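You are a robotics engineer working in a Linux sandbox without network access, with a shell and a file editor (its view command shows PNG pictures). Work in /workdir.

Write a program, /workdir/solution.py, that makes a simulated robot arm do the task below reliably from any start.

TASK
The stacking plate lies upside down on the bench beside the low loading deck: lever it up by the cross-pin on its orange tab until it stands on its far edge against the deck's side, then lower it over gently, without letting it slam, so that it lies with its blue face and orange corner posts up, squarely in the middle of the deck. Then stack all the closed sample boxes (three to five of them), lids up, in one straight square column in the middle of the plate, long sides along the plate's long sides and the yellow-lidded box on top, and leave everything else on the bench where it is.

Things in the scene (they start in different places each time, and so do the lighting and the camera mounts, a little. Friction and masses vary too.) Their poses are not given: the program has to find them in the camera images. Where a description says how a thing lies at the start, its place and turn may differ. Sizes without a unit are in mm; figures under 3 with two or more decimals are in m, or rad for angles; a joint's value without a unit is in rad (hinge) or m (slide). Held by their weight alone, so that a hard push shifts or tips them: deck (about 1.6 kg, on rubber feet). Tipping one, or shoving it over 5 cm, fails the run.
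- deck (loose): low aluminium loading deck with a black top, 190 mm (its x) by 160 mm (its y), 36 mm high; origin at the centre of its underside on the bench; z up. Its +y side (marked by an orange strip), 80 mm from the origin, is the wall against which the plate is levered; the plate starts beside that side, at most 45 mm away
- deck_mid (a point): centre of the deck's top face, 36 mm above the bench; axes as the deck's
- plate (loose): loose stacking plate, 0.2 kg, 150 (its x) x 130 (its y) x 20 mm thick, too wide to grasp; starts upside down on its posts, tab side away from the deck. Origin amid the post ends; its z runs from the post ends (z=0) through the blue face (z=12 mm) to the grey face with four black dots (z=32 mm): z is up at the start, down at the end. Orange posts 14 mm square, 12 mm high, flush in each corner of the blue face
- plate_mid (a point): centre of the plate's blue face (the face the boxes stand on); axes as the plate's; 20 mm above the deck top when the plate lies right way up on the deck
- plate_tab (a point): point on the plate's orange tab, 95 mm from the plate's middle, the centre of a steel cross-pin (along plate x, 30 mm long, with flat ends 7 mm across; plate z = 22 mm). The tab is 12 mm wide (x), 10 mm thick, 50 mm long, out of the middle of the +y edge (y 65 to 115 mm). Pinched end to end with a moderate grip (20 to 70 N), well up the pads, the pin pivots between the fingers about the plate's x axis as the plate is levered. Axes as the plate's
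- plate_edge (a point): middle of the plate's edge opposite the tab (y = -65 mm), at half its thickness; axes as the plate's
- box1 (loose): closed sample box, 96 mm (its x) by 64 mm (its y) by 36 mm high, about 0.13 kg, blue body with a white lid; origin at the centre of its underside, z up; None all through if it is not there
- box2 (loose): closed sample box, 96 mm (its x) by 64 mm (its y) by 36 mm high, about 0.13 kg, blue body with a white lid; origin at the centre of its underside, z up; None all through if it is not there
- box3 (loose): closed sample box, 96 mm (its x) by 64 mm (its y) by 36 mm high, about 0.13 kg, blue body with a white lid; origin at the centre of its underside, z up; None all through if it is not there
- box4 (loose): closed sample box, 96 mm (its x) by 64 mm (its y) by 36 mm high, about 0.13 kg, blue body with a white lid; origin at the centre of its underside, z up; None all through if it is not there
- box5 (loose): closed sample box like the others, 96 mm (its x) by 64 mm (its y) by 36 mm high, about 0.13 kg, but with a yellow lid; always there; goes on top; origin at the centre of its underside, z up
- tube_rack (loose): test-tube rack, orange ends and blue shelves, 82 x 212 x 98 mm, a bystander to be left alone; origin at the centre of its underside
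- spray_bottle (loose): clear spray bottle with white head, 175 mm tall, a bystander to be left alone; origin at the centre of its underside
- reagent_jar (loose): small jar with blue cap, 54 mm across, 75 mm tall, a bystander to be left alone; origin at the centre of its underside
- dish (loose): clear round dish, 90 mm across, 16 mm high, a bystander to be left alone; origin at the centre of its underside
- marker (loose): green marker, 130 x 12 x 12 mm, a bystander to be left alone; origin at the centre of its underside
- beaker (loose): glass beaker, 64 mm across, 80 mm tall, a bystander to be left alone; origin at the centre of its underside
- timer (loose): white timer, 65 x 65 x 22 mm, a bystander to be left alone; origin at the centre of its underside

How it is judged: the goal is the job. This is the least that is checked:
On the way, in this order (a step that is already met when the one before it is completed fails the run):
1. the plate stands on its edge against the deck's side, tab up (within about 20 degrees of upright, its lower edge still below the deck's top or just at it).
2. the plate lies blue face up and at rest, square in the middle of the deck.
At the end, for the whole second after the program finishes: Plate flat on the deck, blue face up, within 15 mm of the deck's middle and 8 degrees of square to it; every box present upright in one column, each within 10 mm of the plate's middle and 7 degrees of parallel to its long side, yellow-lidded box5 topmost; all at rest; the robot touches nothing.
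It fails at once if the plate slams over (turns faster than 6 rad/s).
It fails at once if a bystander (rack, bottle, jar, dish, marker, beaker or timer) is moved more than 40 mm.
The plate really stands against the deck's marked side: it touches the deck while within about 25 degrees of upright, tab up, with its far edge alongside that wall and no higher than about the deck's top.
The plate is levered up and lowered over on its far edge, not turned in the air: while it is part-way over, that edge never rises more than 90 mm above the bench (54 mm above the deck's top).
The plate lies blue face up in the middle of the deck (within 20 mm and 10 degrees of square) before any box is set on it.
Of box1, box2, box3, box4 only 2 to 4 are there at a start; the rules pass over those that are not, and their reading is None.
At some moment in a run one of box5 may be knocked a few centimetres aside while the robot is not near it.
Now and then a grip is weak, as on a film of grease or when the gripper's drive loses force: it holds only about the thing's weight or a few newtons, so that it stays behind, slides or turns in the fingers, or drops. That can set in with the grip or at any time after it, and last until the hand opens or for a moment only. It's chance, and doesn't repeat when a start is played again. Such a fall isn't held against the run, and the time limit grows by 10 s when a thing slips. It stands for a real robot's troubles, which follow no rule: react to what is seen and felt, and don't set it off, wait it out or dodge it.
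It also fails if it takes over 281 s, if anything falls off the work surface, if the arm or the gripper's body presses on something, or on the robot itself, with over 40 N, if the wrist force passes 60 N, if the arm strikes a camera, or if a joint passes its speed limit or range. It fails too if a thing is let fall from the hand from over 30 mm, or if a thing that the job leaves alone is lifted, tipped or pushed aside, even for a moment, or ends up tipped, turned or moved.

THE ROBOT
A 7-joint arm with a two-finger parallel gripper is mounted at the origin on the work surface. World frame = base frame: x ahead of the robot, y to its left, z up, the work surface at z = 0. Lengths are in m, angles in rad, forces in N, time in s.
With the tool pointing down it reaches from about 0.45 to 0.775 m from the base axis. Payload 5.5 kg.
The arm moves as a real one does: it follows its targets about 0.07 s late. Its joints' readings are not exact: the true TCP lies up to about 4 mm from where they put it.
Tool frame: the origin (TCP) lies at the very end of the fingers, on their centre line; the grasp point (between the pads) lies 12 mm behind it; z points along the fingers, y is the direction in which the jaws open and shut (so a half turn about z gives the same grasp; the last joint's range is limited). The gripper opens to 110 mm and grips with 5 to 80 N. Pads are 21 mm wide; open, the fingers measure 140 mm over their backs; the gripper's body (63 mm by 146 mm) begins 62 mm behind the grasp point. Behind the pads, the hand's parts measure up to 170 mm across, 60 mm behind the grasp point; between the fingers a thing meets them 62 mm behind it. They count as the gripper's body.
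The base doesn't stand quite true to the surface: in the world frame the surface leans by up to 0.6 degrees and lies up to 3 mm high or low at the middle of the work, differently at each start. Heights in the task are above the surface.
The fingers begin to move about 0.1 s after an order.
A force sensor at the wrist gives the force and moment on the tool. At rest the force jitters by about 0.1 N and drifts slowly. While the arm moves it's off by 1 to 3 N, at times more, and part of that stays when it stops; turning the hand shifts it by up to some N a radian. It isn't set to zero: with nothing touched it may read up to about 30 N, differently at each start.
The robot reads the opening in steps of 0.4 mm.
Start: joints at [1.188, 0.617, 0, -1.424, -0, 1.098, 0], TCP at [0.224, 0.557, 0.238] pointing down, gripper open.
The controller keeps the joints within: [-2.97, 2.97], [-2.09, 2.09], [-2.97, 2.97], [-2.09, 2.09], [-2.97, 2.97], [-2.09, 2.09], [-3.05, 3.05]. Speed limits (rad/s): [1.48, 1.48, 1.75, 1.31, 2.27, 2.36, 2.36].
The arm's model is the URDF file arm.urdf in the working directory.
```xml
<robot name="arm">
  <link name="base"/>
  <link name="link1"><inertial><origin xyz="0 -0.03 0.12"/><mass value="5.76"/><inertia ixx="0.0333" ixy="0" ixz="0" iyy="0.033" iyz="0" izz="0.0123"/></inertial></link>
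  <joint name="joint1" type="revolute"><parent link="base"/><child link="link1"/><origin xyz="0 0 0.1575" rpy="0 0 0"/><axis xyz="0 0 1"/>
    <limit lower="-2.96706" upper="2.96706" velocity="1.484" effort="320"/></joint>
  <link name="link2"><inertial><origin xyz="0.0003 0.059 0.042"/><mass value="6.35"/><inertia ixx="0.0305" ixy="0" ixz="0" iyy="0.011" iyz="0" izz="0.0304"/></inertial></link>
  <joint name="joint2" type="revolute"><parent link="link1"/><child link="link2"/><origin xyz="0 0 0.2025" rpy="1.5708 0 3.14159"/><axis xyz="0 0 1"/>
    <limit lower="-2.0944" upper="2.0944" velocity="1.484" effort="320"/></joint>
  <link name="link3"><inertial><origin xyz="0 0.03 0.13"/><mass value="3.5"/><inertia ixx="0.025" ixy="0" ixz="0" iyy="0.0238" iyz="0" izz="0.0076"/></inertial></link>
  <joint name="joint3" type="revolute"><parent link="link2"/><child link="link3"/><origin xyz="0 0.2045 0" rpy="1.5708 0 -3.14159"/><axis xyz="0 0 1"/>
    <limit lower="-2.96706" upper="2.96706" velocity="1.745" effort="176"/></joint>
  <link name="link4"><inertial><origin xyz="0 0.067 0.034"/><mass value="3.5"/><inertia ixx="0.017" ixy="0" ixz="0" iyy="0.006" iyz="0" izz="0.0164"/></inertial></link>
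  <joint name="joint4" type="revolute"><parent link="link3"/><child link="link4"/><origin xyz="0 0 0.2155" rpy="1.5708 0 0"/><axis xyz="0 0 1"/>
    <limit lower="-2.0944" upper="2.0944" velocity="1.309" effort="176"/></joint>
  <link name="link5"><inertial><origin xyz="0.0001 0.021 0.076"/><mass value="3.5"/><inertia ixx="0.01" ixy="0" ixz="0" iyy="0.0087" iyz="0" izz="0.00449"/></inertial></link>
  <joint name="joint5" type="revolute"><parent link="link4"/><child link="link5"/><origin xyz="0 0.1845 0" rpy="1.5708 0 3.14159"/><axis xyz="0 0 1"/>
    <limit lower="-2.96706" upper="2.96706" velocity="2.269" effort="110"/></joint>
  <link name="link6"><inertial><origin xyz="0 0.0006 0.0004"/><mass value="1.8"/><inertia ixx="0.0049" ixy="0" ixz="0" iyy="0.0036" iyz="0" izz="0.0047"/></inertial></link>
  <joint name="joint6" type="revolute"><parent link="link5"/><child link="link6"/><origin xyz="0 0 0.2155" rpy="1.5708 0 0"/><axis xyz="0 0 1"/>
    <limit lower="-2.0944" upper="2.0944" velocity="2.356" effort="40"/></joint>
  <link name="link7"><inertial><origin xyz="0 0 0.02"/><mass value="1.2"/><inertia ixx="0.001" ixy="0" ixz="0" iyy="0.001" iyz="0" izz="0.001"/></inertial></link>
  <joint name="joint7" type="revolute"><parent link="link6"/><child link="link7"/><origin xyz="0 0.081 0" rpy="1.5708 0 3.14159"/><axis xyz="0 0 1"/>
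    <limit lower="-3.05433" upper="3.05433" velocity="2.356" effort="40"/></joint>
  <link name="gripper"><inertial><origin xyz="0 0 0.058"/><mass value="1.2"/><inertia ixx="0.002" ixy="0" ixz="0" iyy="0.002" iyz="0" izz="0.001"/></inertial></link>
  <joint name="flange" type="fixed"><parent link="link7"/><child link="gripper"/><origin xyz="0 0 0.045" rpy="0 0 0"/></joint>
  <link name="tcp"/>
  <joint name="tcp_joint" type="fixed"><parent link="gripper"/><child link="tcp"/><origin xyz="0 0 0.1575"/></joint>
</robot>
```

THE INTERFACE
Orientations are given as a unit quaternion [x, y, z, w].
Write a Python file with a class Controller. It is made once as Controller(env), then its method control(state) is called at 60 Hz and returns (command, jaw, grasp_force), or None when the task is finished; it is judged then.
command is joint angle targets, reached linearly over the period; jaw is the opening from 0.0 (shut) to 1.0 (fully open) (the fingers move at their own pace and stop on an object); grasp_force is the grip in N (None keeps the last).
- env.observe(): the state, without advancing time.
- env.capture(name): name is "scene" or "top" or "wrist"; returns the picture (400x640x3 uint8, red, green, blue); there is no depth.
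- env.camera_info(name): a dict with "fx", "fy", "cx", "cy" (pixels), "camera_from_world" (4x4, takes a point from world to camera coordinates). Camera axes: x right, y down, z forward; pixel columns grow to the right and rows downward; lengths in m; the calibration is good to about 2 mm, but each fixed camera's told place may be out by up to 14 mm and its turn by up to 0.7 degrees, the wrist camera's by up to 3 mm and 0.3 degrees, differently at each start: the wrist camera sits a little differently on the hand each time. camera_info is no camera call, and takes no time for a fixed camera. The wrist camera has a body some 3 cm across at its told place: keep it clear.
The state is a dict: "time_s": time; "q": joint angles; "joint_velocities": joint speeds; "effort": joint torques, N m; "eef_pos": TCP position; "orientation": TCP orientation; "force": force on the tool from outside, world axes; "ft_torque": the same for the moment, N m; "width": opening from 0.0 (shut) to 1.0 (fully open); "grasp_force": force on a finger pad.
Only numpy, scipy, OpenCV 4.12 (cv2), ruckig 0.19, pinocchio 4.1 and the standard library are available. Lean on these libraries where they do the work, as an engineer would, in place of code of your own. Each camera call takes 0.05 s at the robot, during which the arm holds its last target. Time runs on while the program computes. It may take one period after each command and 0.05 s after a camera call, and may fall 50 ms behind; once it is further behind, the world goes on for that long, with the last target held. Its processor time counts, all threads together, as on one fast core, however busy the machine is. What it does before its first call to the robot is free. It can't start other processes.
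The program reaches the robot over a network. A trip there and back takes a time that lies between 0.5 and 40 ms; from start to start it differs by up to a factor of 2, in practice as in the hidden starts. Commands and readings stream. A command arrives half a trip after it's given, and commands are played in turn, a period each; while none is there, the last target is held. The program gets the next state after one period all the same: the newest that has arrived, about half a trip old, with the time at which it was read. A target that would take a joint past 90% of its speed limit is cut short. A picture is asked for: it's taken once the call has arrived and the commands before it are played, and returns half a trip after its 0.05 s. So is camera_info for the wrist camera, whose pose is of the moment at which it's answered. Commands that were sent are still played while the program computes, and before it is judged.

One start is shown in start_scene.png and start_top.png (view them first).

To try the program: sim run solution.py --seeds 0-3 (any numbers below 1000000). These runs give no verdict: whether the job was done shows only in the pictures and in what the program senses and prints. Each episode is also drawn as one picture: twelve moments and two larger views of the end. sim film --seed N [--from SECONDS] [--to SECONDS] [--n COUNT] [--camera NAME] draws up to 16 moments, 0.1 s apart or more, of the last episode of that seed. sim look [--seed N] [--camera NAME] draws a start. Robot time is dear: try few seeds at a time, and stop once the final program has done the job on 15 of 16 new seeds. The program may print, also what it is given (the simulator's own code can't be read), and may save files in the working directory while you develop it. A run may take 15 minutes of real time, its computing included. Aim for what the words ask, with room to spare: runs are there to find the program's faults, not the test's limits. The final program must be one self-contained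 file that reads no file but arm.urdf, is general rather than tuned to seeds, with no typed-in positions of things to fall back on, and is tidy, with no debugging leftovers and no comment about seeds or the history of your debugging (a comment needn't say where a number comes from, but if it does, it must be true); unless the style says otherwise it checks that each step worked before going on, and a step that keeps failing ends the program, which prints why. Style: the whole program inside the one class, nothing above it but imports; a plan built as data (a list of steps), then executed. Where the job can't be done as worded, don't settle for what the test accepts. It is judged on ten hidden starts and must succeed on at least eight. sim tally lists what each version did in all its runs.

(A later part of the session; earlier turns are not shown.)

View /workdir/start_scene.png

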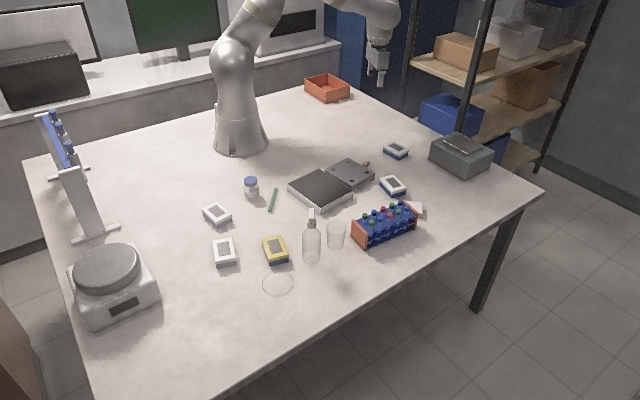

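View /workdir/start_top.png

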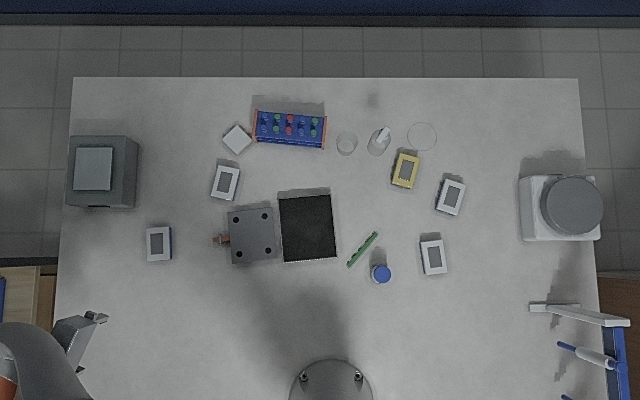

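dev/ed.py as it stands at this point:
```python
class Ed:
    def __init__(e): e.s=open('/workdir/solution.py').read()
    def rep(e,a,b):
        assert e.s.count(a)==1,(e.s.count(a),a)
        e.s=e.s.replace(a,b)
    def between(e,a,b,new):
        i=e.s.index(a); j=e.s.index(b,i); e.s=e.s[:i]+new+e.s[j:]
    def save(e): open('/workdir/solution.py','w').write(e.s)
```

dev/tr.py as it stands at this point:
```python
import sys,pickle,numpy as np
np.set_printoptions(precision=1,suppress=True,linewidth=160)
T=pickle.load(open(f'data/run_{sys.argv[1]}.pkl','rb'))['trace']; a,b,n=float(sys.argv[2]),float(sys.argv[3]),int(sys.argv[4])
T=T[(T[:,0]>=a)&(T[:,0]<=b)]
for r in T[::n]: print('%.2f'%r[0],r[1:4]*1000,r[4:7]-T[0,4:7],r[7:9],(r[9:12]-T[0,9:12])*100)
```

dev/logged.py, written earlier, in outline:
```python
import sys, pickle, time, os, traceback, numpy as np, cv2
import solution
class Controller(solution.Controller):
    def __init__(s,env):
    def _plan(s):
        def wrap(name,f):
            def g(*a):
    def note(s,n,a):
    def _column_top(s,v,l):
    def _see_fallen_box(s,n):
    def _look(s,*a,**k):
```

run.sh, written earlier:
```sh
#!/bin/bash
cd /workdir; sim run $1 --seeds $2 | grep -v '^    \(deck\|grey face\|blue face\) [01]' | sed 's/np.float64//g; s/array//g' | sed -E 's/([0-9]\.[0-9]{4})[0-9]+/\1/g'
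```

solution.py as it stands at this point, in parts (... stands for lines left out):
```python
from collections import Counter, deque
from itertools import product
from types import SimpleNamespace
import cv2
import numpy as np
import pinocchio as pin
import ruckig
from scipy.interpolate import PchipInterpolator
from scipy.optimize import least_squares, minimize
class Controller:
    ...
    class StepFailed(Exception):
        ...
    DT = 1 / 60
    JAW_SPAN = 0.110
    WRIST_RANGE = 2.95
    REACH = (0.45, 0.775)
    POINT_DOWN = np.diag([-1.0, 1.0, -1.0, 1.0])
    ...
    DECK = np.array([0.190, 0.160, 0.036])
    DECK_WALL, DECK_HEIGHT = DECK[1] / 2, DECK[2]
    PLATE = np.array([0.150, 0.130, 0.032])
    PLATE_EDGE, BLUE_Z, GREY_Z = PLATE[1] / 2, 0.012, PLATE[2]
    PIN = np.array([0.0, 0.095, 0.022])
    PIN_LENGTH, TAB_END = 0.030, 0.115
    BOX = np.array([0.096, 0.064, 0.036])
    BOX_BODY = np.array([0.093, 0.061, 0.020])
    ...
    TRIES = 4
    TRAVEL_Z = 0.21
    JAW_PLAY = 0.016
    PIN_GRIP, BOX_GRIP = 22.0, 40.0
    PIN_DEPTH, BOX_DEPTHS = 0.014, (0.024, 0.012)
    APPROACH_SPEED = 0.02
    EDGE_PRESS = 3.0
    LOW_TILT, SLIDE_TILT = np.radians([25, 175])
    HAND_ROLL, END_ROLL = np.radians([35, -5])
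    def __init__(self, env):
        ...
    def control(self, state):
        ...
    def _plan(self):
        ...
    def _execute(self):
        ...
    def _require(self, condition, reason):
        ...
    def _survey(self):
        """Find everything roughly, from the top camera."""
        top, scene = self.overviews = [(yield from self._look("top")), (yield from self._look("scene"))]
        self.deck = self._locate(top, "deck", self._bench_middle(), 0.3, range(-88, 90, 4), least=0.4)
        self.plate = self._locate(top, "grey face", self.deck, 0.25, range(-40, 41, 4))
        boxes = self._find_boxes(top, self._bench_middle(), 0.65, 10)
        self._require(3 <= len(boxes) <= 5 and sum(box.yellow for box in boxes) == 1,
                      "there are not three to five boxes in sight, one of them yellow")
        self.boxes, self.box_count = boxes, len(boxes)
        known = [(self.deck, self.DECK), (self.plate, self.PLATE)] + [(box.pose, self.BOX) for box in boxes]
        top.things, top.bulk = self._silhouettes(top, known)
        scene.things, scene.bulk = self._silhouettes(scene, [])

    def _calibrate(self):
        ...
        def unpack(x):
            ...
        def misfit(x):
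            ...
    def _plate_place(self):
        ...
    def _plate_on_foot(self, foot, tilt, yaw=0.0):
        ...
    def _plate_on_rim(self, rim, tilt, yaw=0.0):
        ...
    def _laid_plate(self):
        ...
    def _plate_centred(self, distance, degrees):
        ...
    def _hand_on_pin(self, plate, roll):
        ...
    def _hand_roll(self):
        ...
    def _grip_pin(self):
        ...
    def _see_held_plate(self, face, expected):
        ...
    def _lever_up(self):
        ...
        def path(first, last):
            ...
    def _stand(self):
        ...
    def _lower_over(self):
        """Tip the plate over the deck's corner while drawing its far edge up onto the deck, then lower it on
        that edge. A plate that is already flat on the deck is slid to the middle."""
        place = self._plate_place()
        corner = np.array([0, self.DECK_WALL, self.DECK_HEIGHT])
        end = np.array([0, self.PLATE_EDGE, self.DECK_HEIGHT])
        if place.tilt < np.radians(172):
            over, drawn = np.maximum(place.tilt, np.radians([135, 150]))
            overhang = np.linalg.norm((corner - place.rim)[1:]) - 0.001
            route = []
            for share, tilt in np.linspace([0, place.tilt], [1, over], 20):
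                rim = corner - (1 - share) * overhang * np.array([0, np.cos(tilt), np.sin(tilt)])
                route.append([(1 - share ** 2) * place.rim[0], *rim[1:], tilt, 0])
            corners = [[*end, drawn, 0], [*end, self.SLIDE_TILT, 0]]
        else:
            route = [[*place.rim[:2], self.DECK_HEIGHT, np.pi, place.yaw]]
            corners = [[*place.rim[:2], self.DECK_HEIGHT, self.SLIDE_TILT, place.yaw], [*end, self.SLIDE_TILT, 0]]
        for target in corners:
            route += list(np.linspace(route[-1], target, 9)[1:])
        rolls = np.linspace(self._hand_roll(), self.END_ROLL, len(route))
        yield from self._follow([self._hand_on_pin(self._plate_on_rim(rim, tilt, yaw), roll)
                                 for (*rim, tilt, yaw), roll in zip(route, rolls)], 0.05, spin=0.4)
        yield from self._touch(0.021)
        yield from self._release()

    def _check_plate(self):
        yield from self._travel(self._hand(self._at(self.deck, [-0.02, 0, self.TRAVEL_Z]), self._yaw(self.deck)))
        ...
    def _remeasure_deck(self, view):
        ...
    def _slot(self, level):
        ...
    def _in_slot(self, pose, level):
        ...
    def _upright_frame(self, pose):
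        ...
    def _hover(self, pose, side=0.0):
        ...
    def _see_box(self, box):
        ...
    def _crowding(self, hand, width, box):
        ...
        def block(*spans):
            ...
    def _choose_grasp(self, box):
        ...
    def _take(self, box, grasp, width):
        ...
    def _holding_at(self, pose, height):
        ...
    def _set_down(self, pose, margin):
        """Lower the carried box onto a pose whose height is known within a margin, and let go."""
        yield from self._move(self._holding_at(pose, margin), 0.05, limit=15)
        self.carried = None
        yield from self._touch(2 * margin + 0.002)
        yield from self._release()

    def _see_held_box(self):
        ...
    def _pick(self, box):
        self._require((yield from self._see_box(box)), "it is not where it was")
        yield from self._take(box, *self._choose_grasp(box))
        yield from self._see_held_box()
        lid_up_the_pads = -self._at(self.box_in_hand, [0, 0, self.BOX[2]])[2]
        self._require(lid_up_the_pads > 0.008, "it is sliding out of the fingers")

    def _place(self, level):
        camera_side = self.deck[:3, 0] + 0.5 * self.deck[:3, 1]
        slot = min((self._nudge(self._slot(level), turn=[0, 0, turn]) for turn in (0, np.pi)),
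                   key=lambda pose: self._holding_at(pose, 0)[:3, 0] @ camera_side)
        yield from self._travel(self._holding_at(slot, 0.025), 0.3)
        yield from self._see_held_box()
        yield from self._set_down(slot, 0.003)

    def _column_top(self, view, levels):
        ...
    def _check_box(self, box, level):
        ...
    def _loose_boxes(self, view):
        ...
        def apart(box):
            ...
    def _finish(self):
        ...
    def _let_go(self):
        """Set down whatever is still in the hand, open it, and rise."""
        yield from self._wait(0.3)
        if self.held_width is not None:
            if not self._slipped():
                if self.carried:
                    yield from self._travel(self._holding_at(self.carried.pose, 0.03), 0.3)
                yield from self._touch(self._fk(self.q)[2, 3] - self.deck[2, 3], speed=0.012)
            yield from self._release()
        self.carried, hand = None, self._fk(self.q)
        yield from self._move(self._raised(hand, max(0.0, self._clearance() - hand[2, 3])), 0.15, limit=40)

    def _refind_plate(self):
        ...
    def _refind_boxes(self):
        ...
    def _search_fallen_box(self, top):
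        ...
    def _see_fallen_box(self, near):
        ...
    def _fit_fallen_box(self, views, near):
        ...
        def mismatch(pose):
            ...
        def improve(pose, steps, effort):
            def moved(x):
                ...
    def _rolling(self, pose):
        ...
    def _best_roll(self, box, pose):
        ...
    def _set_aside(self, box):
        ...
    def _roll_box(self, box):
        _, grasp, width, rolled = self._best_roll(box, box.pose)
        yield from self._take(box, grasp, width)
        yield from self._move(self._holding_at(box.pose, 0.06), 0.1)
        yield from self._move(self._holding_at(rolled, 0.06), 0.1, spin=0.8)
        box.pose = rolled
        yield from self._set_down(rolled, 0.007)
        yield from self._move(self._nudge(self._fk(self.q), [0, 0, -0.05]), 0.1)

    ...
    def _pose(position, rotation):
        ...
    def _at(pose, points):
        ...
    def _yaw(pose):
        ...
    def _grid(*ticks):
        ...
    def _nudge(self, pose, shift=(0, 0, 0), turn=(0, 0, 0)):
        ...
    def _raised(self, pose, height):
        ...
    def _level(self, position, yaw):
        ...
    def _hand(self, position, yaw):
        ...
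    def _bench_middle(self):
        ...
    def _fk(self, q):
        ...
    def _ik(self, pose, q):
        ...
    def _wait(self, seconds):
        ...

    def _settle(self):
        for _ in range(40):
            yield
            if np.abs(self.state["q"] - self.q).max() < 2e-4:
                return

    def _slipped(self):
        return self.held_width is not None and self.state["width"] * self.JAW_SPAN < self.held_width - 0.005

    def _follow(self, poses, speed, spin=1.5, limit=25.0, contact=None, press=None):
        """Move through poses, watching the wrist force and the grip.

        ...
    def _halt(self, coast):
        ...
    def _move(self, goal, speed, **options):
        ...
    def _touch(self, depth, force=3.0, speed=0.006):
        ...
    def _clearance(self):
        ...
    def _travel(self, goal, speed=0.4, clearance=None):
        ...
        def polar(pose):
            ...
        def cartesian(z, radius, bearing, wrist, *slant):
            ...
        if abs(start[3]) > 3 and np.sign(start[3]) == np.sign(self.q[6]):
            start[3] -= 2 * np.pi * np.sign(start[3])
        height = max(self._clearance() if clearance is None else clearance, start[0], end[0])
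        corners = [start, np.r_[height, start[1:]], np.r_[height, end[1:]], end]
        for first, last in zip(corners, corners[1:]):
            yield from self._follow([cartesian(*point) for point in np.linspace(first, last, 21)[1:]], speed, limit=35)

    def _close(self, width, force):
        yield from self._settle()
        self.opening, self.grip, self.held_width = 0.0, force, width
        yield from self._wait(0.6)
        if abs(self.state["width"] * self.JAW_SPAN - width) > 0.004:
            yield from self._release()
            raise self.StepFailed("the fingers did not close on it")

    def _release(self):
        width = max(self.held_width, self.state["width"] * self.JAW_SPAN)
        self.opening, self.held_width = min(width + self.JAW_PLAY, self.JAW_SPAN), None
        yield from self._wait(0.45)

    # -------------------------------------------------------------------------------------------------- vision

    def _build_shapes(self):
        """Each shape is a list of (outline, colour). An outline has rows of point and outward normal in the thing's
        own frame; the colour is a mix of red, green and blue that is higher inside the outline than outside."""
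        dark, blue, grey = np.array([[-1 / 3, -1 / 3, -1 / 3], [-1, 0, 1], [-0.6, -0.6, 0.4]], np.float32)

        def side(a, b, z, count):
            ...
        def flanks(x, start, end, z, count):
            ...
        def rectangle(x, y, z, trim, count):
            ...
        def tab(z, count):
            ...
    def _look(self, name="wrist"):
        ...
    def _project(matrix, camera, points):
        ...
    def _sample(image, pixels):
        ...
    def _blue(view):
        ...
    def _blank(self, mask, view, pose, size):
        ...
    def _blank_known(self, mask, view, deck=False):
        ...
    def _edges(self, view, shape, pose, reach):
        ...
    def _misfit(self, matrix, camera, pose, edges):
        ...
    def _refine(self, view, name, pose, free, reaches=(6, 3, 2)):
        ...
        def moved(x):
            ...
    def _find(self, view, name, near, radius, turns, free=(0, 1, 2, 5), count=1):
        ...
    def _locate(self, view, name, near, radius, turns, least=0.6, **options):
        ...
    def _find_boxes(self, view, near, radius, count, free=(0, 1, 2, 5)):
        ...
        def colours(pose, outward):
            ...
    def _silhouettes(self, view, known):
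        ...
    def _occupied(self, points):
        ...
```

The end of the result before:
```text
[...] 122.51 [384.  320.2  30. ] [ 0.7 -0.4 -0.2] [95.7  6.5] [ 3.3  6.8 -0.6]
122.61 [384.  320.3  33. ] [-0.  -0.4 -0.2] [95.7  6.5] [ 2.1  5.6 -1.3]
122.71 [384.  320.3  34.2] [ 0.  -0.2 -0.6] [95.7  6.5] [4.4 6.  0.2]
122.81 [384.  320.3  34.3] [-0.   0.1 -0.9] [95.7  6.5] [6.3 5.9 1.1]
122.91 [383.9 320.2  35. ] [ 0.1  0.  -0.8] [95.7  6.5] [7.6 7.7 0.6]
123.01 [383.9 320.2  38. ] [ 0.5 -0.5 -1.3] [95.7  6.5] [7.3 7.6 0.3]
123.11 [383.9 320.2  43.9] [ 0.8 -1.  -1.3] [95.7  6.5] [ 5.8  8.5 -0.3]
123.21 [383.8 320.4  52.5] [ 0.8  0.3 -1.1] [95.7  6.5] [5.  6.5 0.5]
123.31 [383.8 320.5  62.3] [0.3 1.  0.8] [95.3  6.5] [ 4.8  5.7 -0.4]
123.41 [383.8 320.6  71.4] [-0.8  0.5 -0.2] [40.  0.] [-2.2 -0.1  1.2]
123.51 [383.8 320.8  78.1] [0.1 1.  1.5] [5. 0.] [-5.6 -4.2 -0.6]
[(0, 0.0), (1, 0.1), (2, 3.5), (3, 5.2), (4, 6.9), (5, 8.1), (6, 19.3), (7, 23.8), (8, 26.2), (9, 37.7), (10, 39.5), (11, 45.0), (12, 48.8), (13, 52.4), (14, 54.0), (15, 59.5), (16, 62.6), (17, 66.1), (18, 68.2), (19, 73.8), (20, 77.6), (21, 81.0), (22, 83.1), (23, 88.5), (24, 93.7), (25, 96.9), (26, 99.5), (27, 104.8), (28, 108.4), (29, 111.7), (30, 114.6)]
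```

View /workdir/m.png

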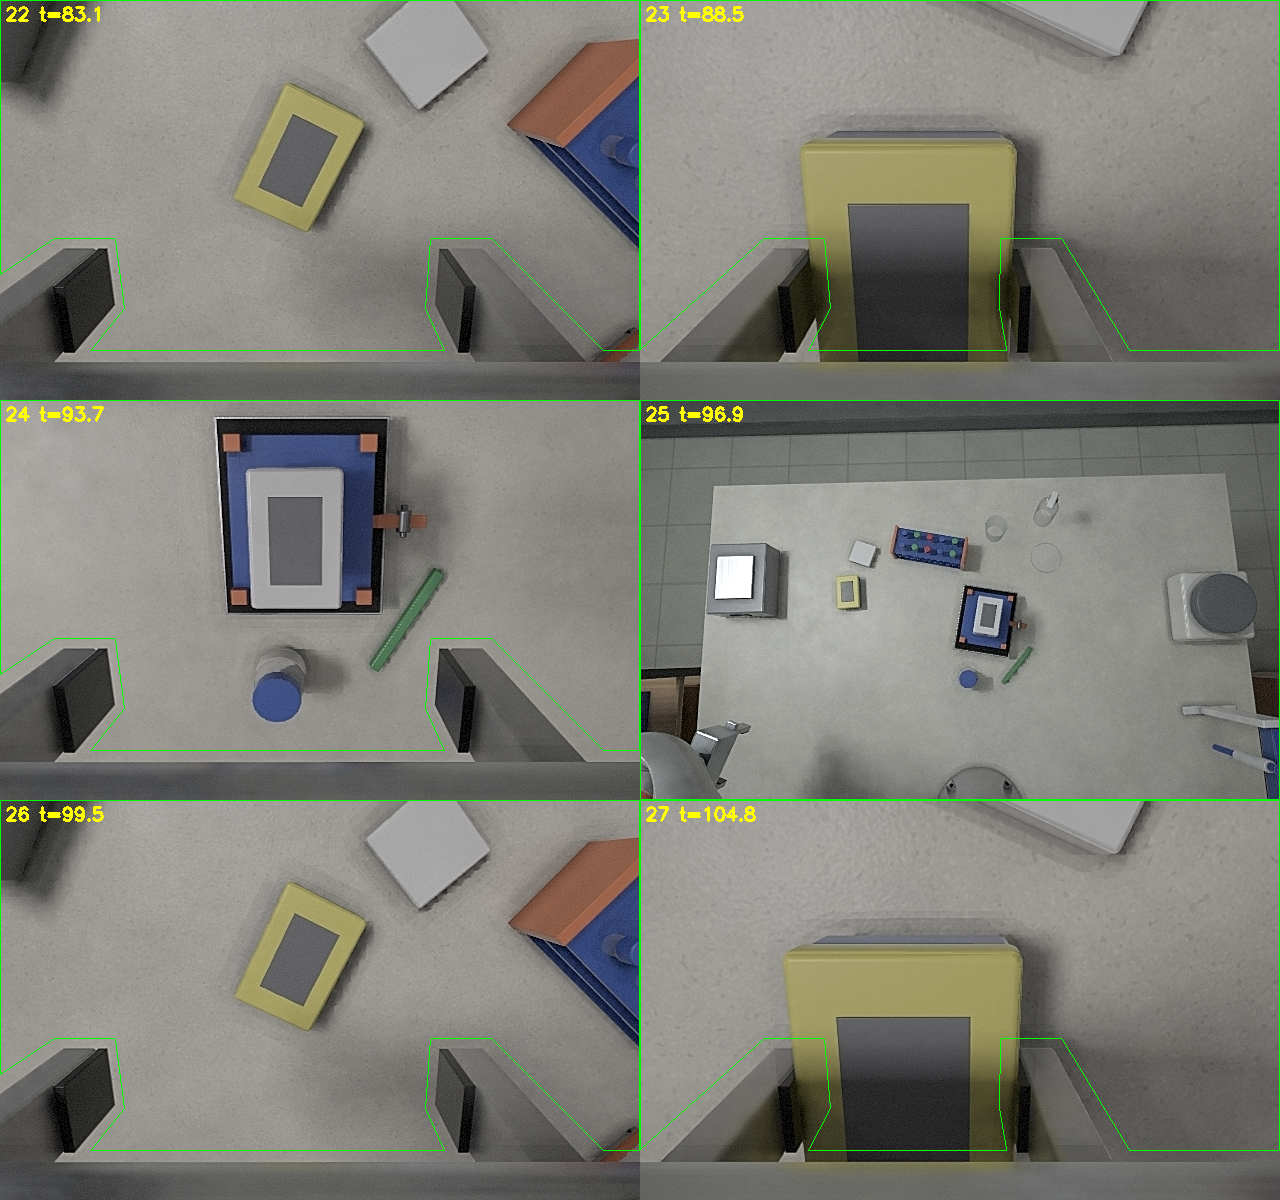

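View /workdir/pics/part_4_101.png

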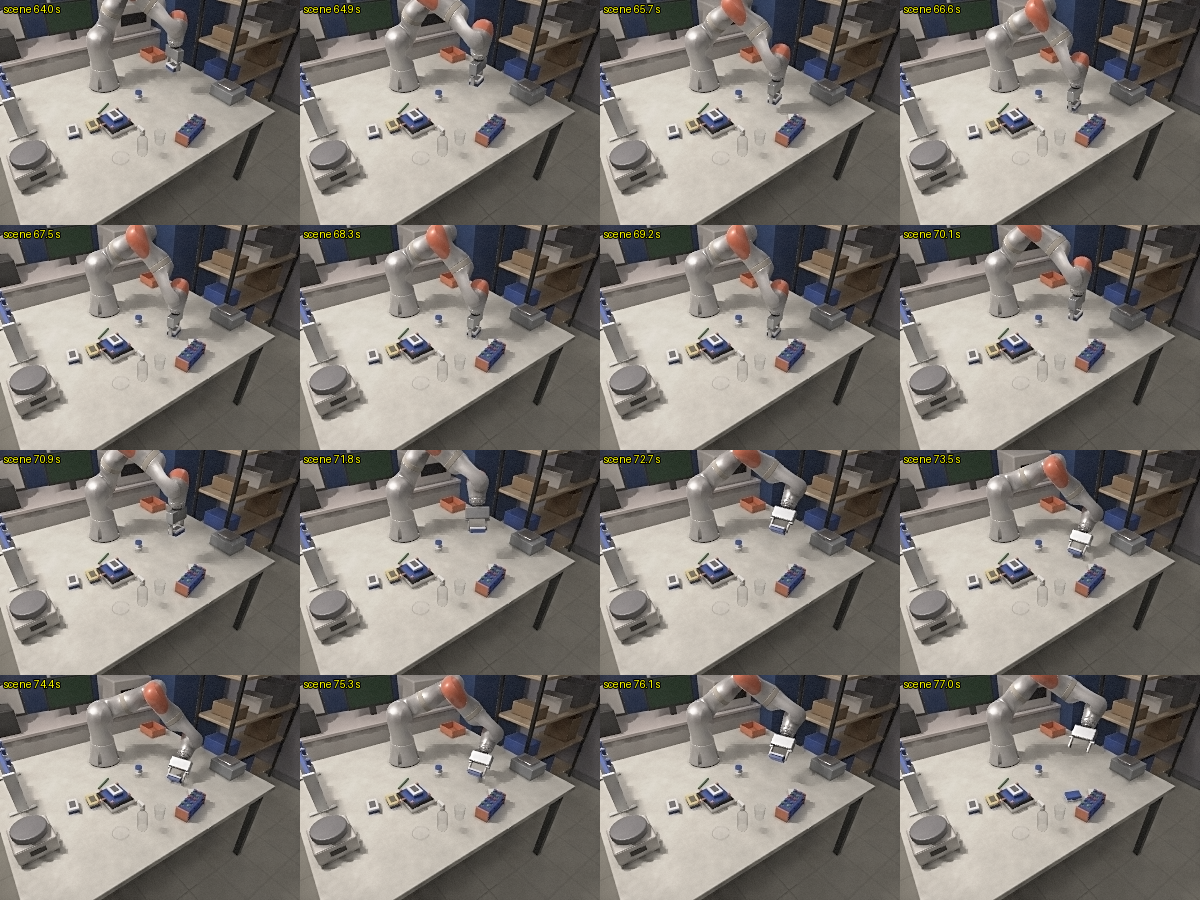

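```bash
cd /workdir; cat > dev/edit8.py <<'EOF'
from ed import Ed
e=Ed()
e.rep('''        yield from self._release()

    def _see_held_box''','''        yield from self._release()
        yield from self._move(self._nudge(self._fk(self.q), [0, 0, -0.05]), 0.15)

    def _see_held_box''')
e.rep("known within a margin, and let go.","known within a margin, let go and back away.")
e.rep('''        yield from self._set_down(rolled, 0.007)
        yield from self._move(self._nudge(self._fk(self.q), [0, 0, -0.05]), 0.1)
''','''        yield from self._set_down(rolled, 0.007)
''')
e.between("        yield from self._see_held_box()\n        lid_up","    def _place",'''        gripped_at = self.box_in_hand[2, 3]
        yield from self._see_held_box()
        self._require(self.box_in_hand[2, 3] < gripped_at + 0.006 and self._firm(), "it is sliding in the fingers")

''')
e.between("    def _close(","    def _release",'''    def _close(self, width, force):
        """Grip a thing of a known width, taking a fresh hold if the grip feels weak."""
        yield from self._settle()
        for _ in range(2):
            self.opening, self.grip, self.held_width = 0.0, force, width
            yield from self._wait(0.6)
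            on_it = abs(self.state["width"] * self.JAW_SPAN - width) < 0.004
            if on_it and self._firm():
                return
            yield from self._release()
            self._require(on_it, "the fingers did not close on it")
            print(f"{self.state['time_s']:.1f} s: the grip felt weak.")
        raise self.StepFailed("the grip stays weak")

''')
e.rep('''    def _slipped(self):''','''    def _firm(self):
        return self.state["grasp_force"] > 0.5 * self.grip

    def _slipped(self):''')
e.rep('''                if self.carried:
                    yield from self._travel(self._holding_at(self.carried.pose, 0.03), 0.3)
''','''                if self.carried and self._fk(self.q)[2, 3] > self._holding_at(self.carried.pose, 0.03)[2, 3]:
                    yield from self._travel(self._holding_at(self.carried.pose, 0.03), 0.3)
''')
e.rep('''        boxes = self._find_boxes(top, self._bench_middle(), 0.65, 10)
''','''        if self._plate_place().middle[1] < 0:
            self.deck, self.plate = (self._nudge(pose, turn=[0, 0, np.pi]) for pose in (self.deck, self.plate))
        boxes = self._find_boxes(top, self._bench_middle(), 0.65, 10)
''')
e.rep('"""Find everything roughly, from the top camera."""','"""Find everything roughly, from the top camera. The deck\'s marked side is the one the plate lies at."""')
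e.save()
EOF
(cd dev; python edit8.py); awk 'length>120' solution.py; dev/run.sh dev/upset.py 4 > o1.txt; cat o1.txt; sim run solution.py --seeds 2001-2004
```

```text
seed 4: ran (187.12 s, 5.65 s of it while the program computed)
  peaks (forces smoothed over 0.04 s; joint_speed as a share of its limit): {'wrist_N': 12.64, 'joint_speed': 0.75}
  printed:
    tag 1578
    0.0-0.1 survey the bench 
    0.1-8.7 calibrate the cameras 
    8.7-15.5 grip the pin 
    15.5-23.2 lever the plate up tilt 90.2 yaw 0.2 rim [ 0.0076  0.0818 -0.0017] mid [0.0071 0.1017 0.0633] pin [ 0.0003 -0.0003 -0.0133]
    23.2-25.6 stand the plate against the deck tilt 94.2 yaw 0.0 rim [ 0.0086  0.0838 -0.0021] mid [0.0082 0.0989 0.0642] pin [ 0.0003 -0.0003 -0.013 ]
    25.6-34.6 lower the plate over tilt 94.2 yaw 0.0 rim [ 0.0086  0.0838 -0.0021] mid [0.0082 0.0989 0.0642] pin [ 0.0003 -0.0003 -0.013 ]
    34.6-37.1 check the plate tilt 180.0 yaw -0.5 rim [0.0023 0.0662 0.036 ] mid [0.0016 0.0012 0.056 ] pin [ 0.0003 -0.0003 -0.013 ]
    37.1-44.1 pick box 1 (([-0.0009, -0.0003,  0.0115]), ([-0.0042, -0.    , -1.    ]))
    44.1-50.7 place box 1 (([-0.0011, -0.0003,  0.0116]), ([ 0.0013, -0.    , -1.    ]))
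       top 1 [-0.0003 -0.0001  0.0002] 0.1
    UPSET on end
    83.6 s: could not check box 1: upset.
    83.6-85.2 let go 
       top 1 [-0.0009  0.0001 -0.0013] 0.0
       fallen [0.3038 0.4096 0.0032] ((0.1728), ([ 0.7891, -0.6142, -0.0024]))
    85.2-95.3 find the boxes (([0.2998, 0.4011, 0.05  ]), ([ 0.7891, -0.6142, -0.0024]), 1, 2)
    95.3-111.2 set the stray box aside (([ 0.3254, -0.3801,  0.0553]), ([-0.7833, -0.6216,  0.0108]), 1, 2)
    111.2-126.5 roll the stray box over (([ 0.3109, -0.3916,  0.0075]), ([0.0084, 0.0068, 0.9999]), 1, 2)
       top 1 [-0.0009  0.0001 -0.0013] 0.0
    126.5-132.1 find the boxes 
    132.1-142.8 pick box 2 (([ 0.0003, -0.0002,  0.017 ]), ([ 0.0017,  0.    , -1.    ]))
    142.8-150.5 place box 2 (([ 0.0003, -0.0002,  0.0167]), ([ 0.0007,  0.    , -1.    ]))
       top 2 [-0.0004 -0.0001 -0.0016] 0.2
    150.5-151.1 check box 2 
    151.1-158.5 pick box 3 (([-0.0008, -0.0003,  0.0117]), ([ 0.0093,  0.    , -1.    ]))
    158.5-165.6 place box 3 (([-0.0006, -0.0003,  0.0116]), ([ 0.0021,  0.    , -1.    ]))
       top 3 [-0.0003 -0.0001 -0.0002] 0.1
    165.6-166.3 check box 3 
    166.3-174.1 pick box 4 (([-0.0004, -0.0003,  0.0116]), ([ 0.0093,  0.    , -1.    ]))
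    174.1-181.2 place box 4 (([ 0.    , -0.0003,  0.0115]), ([-0.001, -0.   , -1.   ]))
       top 4 [-0.0005  0.     -0.0015] 0.0
    181.2-182.0 check box 4 
    182.0-185.1 check the finished job 
    Done: the plate is on the deck with 4 boxes stacked on it.
seed 4 drawn, picture: /workdir/pics/film_22_4.png
1 run
seed 2001: ran (90.18 s, 2.24 s of it while the program computed)
  peaks (forces smoothed over 0.04 s; joint_speed as a share of its limit): {'wrist_N': 19.43, 'joint_speed': 0.65}
  printed:
    Done: the plate is on the deck with 3 boxes stacked on it.
seed 2002: ran (118.61 s, 2.37 s of it while the program computed)
  peaks (forces smoothed over 0.04 s; joint_speed as a share of its limit): {'wrist_N': 10.72, 'joint_speed': 0.63}
  printed:
    45.0 s: the grip felt weak.
    46.0 s: the grip felt weak.
    46.0 s: could not pick box 1: the grip stays weak.
    Done: the plate is on the deck with 4 boxes stacked on it.
seed 2003: ran (102.52 s, 1.49 s of it while the program computed)
  peaks (forces smoothed over 0.04 s; joint_speed as a share of its limit): {'wrist_N': 12.52, 'joint_speed': 0.63}
  printed:
    Done: the plate is on the deck with 4 boxes stacked on it.
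seed 2004: ran (118.42 s, 2.05 s of it while the program computed)
  peaks (forces smoothed over 0.04 s; joint_speed as a share of its limit): {'wrist_N': 14.86, 'joint_speed': 0.63}
  printed:
    Done: the plate is on the deck with 5 boxes stacked on it.
seed 2001 drawn, picture: /workdir/pics/film_26_2001.png
seed 2002 drawn, picture: /workdir/pics/film_26_2002.png
seed 2003 drawn, picture: /workdir/pics/film_26_2003.png
seed 2004 drawn, picture: /workdir/pics/film_26_2004.png
4 run
```

```bash
cd /workdir; python dev/tr.py 1578 140.5 143 8; python - <<'EOF'
import pickle,numpy as np
D=pickle.load(open('data/run_1578.pkl','rb')); T=D['trace']
print([(i,round(v['t'],1)) for i,v in enumerate(D['views']) if 125<v['t']<150])
for v in D['views']:
    if 132<v['t']<150: print(v['t'],[b['pose'][:3,3].round(4) for b in v['known']['boxes']])
EOF
cat > dev/ends.py <<'EOF'
import sys,glob,cv2,numpy as np,subprocess,os
out=[]
for s in sys.argv[1:]:
    f=max(glob.glob(f'pics/film_*_{s}.png'),key=os.path.getmtime); im=cv2.imread(f)
    if not os.path.exists(f'looks/s_{s}.png'):
        p=subprocess.check_output(f'sim look --seed {s} --camera top',shell=True,text=True).split()[1]; os.system(f'cp {p} looks/s_{s}.png')
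    a=cv2.imread(f'looks/s_{s}.png'); b=im[675:,600:]; k=600/640; h=b.shape[0]
    a=cv2.resize(a,(600,375)); o=(h-375)//2
    y=min(range(0,h-374),key=lambda y:np.abs(b[y:y+375].astype('f')-a).mean()); b=b[y:y+375]
    g=lambda x:cv2.GaussianBlur(x.astype('f')*128/np.percentile(x,75),(0,0),.8)
    d=(np.abs(g(a)-g(b))*6).clip(0,255).astype('uint8')
    c=(slice(70,290),slice(90,510)); b=b.copy(); cv2.putText(b,s,(95,90),0,.5,(0,255,255),1)
    sc=cv2.resize(im[450+40:675-25,900+20:1200-20],(357,220),interpolation=cv2.INTER_CUBIC)
    out.append(np.hstack([b[c],d[c],sc]))
cv2.imwrite('m.png',cv2.resize(np.vstack(out),None,fx=1.5,fy=1.5,interpolation=cv2.INTER_CUBIC))
EOF
python dev/ends.py 2001 2002 2003 2004
```

View /workdir/m.png

```text
140.50 [ 307.3 -393.    31.3] [0. 0. 0.] [80.1  0. ] [0. 0. 0.]
140.63 [ 307.3 -393.    28.7] [-0.9 -0.1  0.2] [80.1  0. ] [-0.4  0.5  0.1]
140.77 [ 307.3 -393.1   26. ] [-0.4  0.2  0.3] [80.1  0. ] [-0.3  0.7  0.5]
140.90 [ 307.3 -393.1   23.3] [-0.7  0.2  0.1] [80.1  0. ] [-1.4  0.6 -0.4]
141.03 [ 307.2 -393.1   20.7] [-1.1 -0.1  0.6] [80.1  0. ] [-0.8  0.3  0.1]
141.17 [ 307.2 -393.1   18.1] [-0.1 -0.2  0.7] [80.1  0. ] [-1.2 -0.1 -0.2]
141.30 [ 307.2 -393.1   16.1] [-0.2 -0.   0.4] [80.1  0. ] [-1.4  0.4 -0.1]
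141.43 [ 307.2 -393.1   15.1] [-0.7  0.2  0.2] [80.1  0. ] [-0.8  0.7 -0.5]
141.57 [ 307.2 -393.1   14.9] [-0.6  0.   0.5] [80.1  0. ] [-0.6  0.7 -0. ]
141.70 [ 307.2 -393.1   14.9] [-0.6  0.1  0.4] [66.  0.] [-1.1  0.6  0.1]
141.83 [ 307.2 -393.1   15. ] [-0.4 -0.1  0.9] [63.7 40. ] [0.4 1.  0.4]
141.97 [ 307.2 -393.1   14.9] [-0.5 -0.1  0.8] [63.7 40. ] [-0.2  1.  -0.6]
142.10 [ 307.2 -393.1   14.9] [-0.5 -0.1  0.9] [63.7 40. ] [-0.3  0.9 -0.7]
142.23 [ 307.2 -393.1   15. ] [-0.6  0.3 -0.5] [63.7 40. ] [-0.8  0.5  0.1]
142.37 [ 307.2 -393.1   16.4] [ 0.3  0.3 -2. ] [63.7 30. ] [-1.3 -0.4  0.4]
142.50 [ 307.2 -393.    20.7] [-0.5  0.5  0.1] [63.7  7. ] [-1.2  0.1 -0.3]
142.63 [ 307.3 -393.1   25.2] [-0.8 -0.1  0.4] [63.7 40. ] [-0.3  0.6 -0.6]
142.77 [ 307.3 -393.1   26.9] [-0.6  0.2 -0.3] [63.7 40. ] [-0.   0.4 -0.3]
142.95 [ 307.2 -393.    27.2] [-0.5  0.2 -1.3] [63.7 40. ] [-0.2  0.4 -0.4]
[(20, 129.0), (21, 132.1), (22, 136.7), (23, 142.8), (24, 147.0)]
132.075 [array([0.4574, 0.3735, 0.0019]), array([0.6172, 0.3371, 0.0008])]
136.675 [array([ 0.308 , -0.3892,  0.0084]), array([0.4574, 0.3734, 0.0019]), array([0.6172, 0.3371, 0.0008])]
142.7833 [array([ 0.3071, -0.3932,  0.0029]), array([0.4574, 0.3734, 0.0019]), array([0.6172, 0.3371, 0.0008])]
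146.9833 [array([ 0.3071, -0.3932,  0.0029]), array([0.4574, 0.3734, 0.0019]), array([0.6172, 0.3371, 0.0008])]
```

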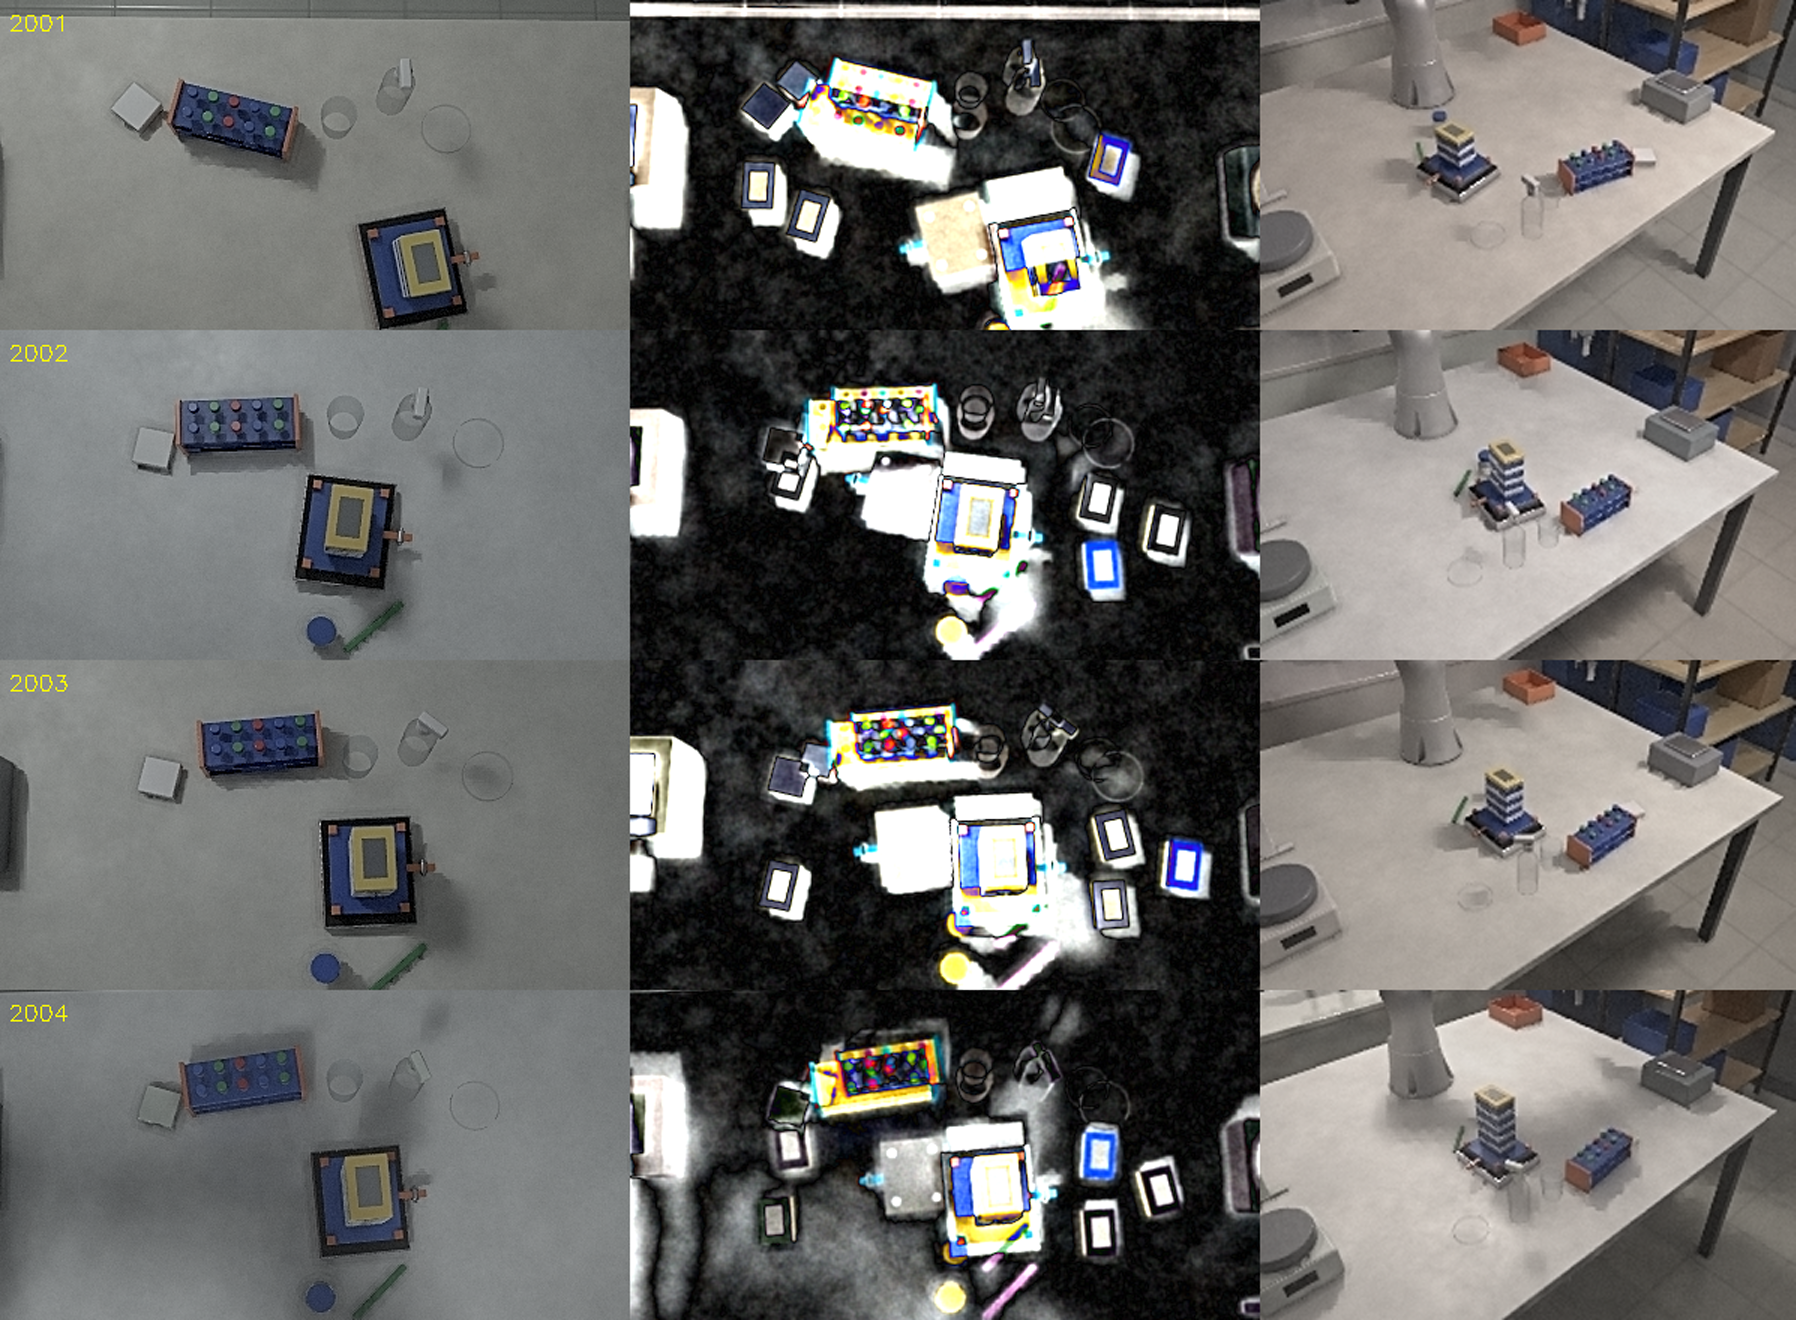

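```bash
cd /workdir; cat > dev/leaner.py <<'EOF'
import sys, numpy as np, pinocchio as pin
sys.path.insert(0,'/workdir/dev'); sys.path.insert(0,'/workdir')
import logged
class Controller(logged.Controller):
    done=False
    def _place(s,level):
        if level==2 and not s.done:
            s.done=True; t=np.radians(25)
            R=pin.rpy.rpyToMatrix(-t,0.,0.)@pin.rpy.rpyToMatrix(0.,0.,np.pi/2)
            pose=s.deck@s._pose(np.array([0,.08,.036])+R@[.085-.048,0,0],R)
            pose=min((s._nudge(pose,turn=[0,0,a]) for a in (0,np.pi)),key=lambda p:s._holding_at(p,0)[1,0])
            yield from s._travel(s._holding_at(pose,.03),.3); yield from s._set_down(pose,.003)
            print('LEANING',pose[:3,3],pose[:3,2]); raise s.StepFailed('upset')
        yield from super()._place(level)
EOF
dev/run.sh dev/leaner.py 3; sim film --seed 2001 --camera top --n 2; python -c "
import cv2,glob,os
f=max(glob.glob('/workdir/pics/part_*'),key=os.path.getmtime); print(f,cv2.imread(f).shape); os.system(f'cp {f} /workdir/m.png')"
```

View /workdir/m.png

```text
seed 3: ran (114.05 s, 2.65 s of it while the program computed)
  peaks (forces smoothed over 0.04 s; joint_speed as a share of its limit): {'wrist_N': 14.61, 'joint_speed': 0.65}
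  printed:
    tag 8698
    0.0-0.1 survey the bench 
    0.1-8.2 calibrate the cameras 
    8.2-15.9 grip the pin 
    15.9-23.6 lever the plate up tilt 89.9 yaw 0.1 rim [-0.0064  0.0813 -0.0014] mid [-0.0068  0.1014  0.0635] pin [ 0.0005 -0.0006 -0.0135]
    23.6-26.0 stand the plate against the deck tilt 94.1 yaw -0.1 rim [-0.0053  0.0834 -0.0015] mid [-0.0057  0.0987  0.0647] pin [ 0.0005 -0.0006 -0.0134]
    26.0-34.9 lower the plate over tilt 94.1 yaw -0.1 rim [-0.0053  0.0834 -0.0015] mid [-0.0057  0.0987  0.0647] pin [ 0.0005 -0.0006 -0.0134]
    34.9-37.6 check the plate tilt 180.0 yaw -0.0 rim [0.0014 0.0658 0.036 ] mid [0.0014 0.0008 0.056 ] pin [ 0.0005 -0.0006 -0.0134]
    37.6-45.6 pick box 1 (([-0.0002, -0.0006,  0.0122]), ([ 0.0058,  0.    , -1.    ]))
    45.6-53.1 place box 1 (([ 0.0002, -0.0005,  0.012 ]), ([-0.0035,  0.    , -1.    ]))
       top 1 [-0.0004  0.      0.0001] 0.0
    53.1-53.8 check box 1 
    53.8-61.1 pick box 2 (([-0.001 , -0.0004,  0.0114]), ([ 0.0026, -0.    , -1.    ]))
    LEANING [ 0.5428 -0.07    0.0169] [-0.0225  0.4236  0.9056]
    68.4 s: could not place box 2: upset.
    68.4-70.1 let go 
       top 1 [-0.0006  0.0001  0.0006] -0.1
    70.1-75.6 find the boxes 
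    75.6-85.7 pick box 2 (([-0.0011, -0.0003,  0.0112]), ([ 0.0233, -0.    , -0.9997]))
    85.7-93.1 place box 2 (([-0.0008, -0.0003,  0.011 ]), ([ 0.0173, -0.    , -0.9998]))
       top 2 [-0.0004 -0.0002 -0.0011] 0.2
    93.1-94.1 check box 2 
    94.1-101.5 pick box 3 (([-0.0017, -0.0005,  0.0124]), ([ 0.0033, -0.    , -1.    ]))
    101.5-108.0 place box 3 (([-0.0015, -0.0006,  0.0123]), ([-0.0012, -0.    , -1.    ]))
       top 3 [-0.0002 -0.      0.0002] 0.1
    108.0-108.8 check box 3 
    108.8-112.0 check the finished job 
    Done: the plate is on the deck with 3 boxes stacked on it.
seed 3 drawn, picture: /workdir/pics/film_27_3.png
1 run
picture: /workdir/pics/part_5_2001.png
/workdir/pics/part_5_2001.png (450, 1200, 3)
```

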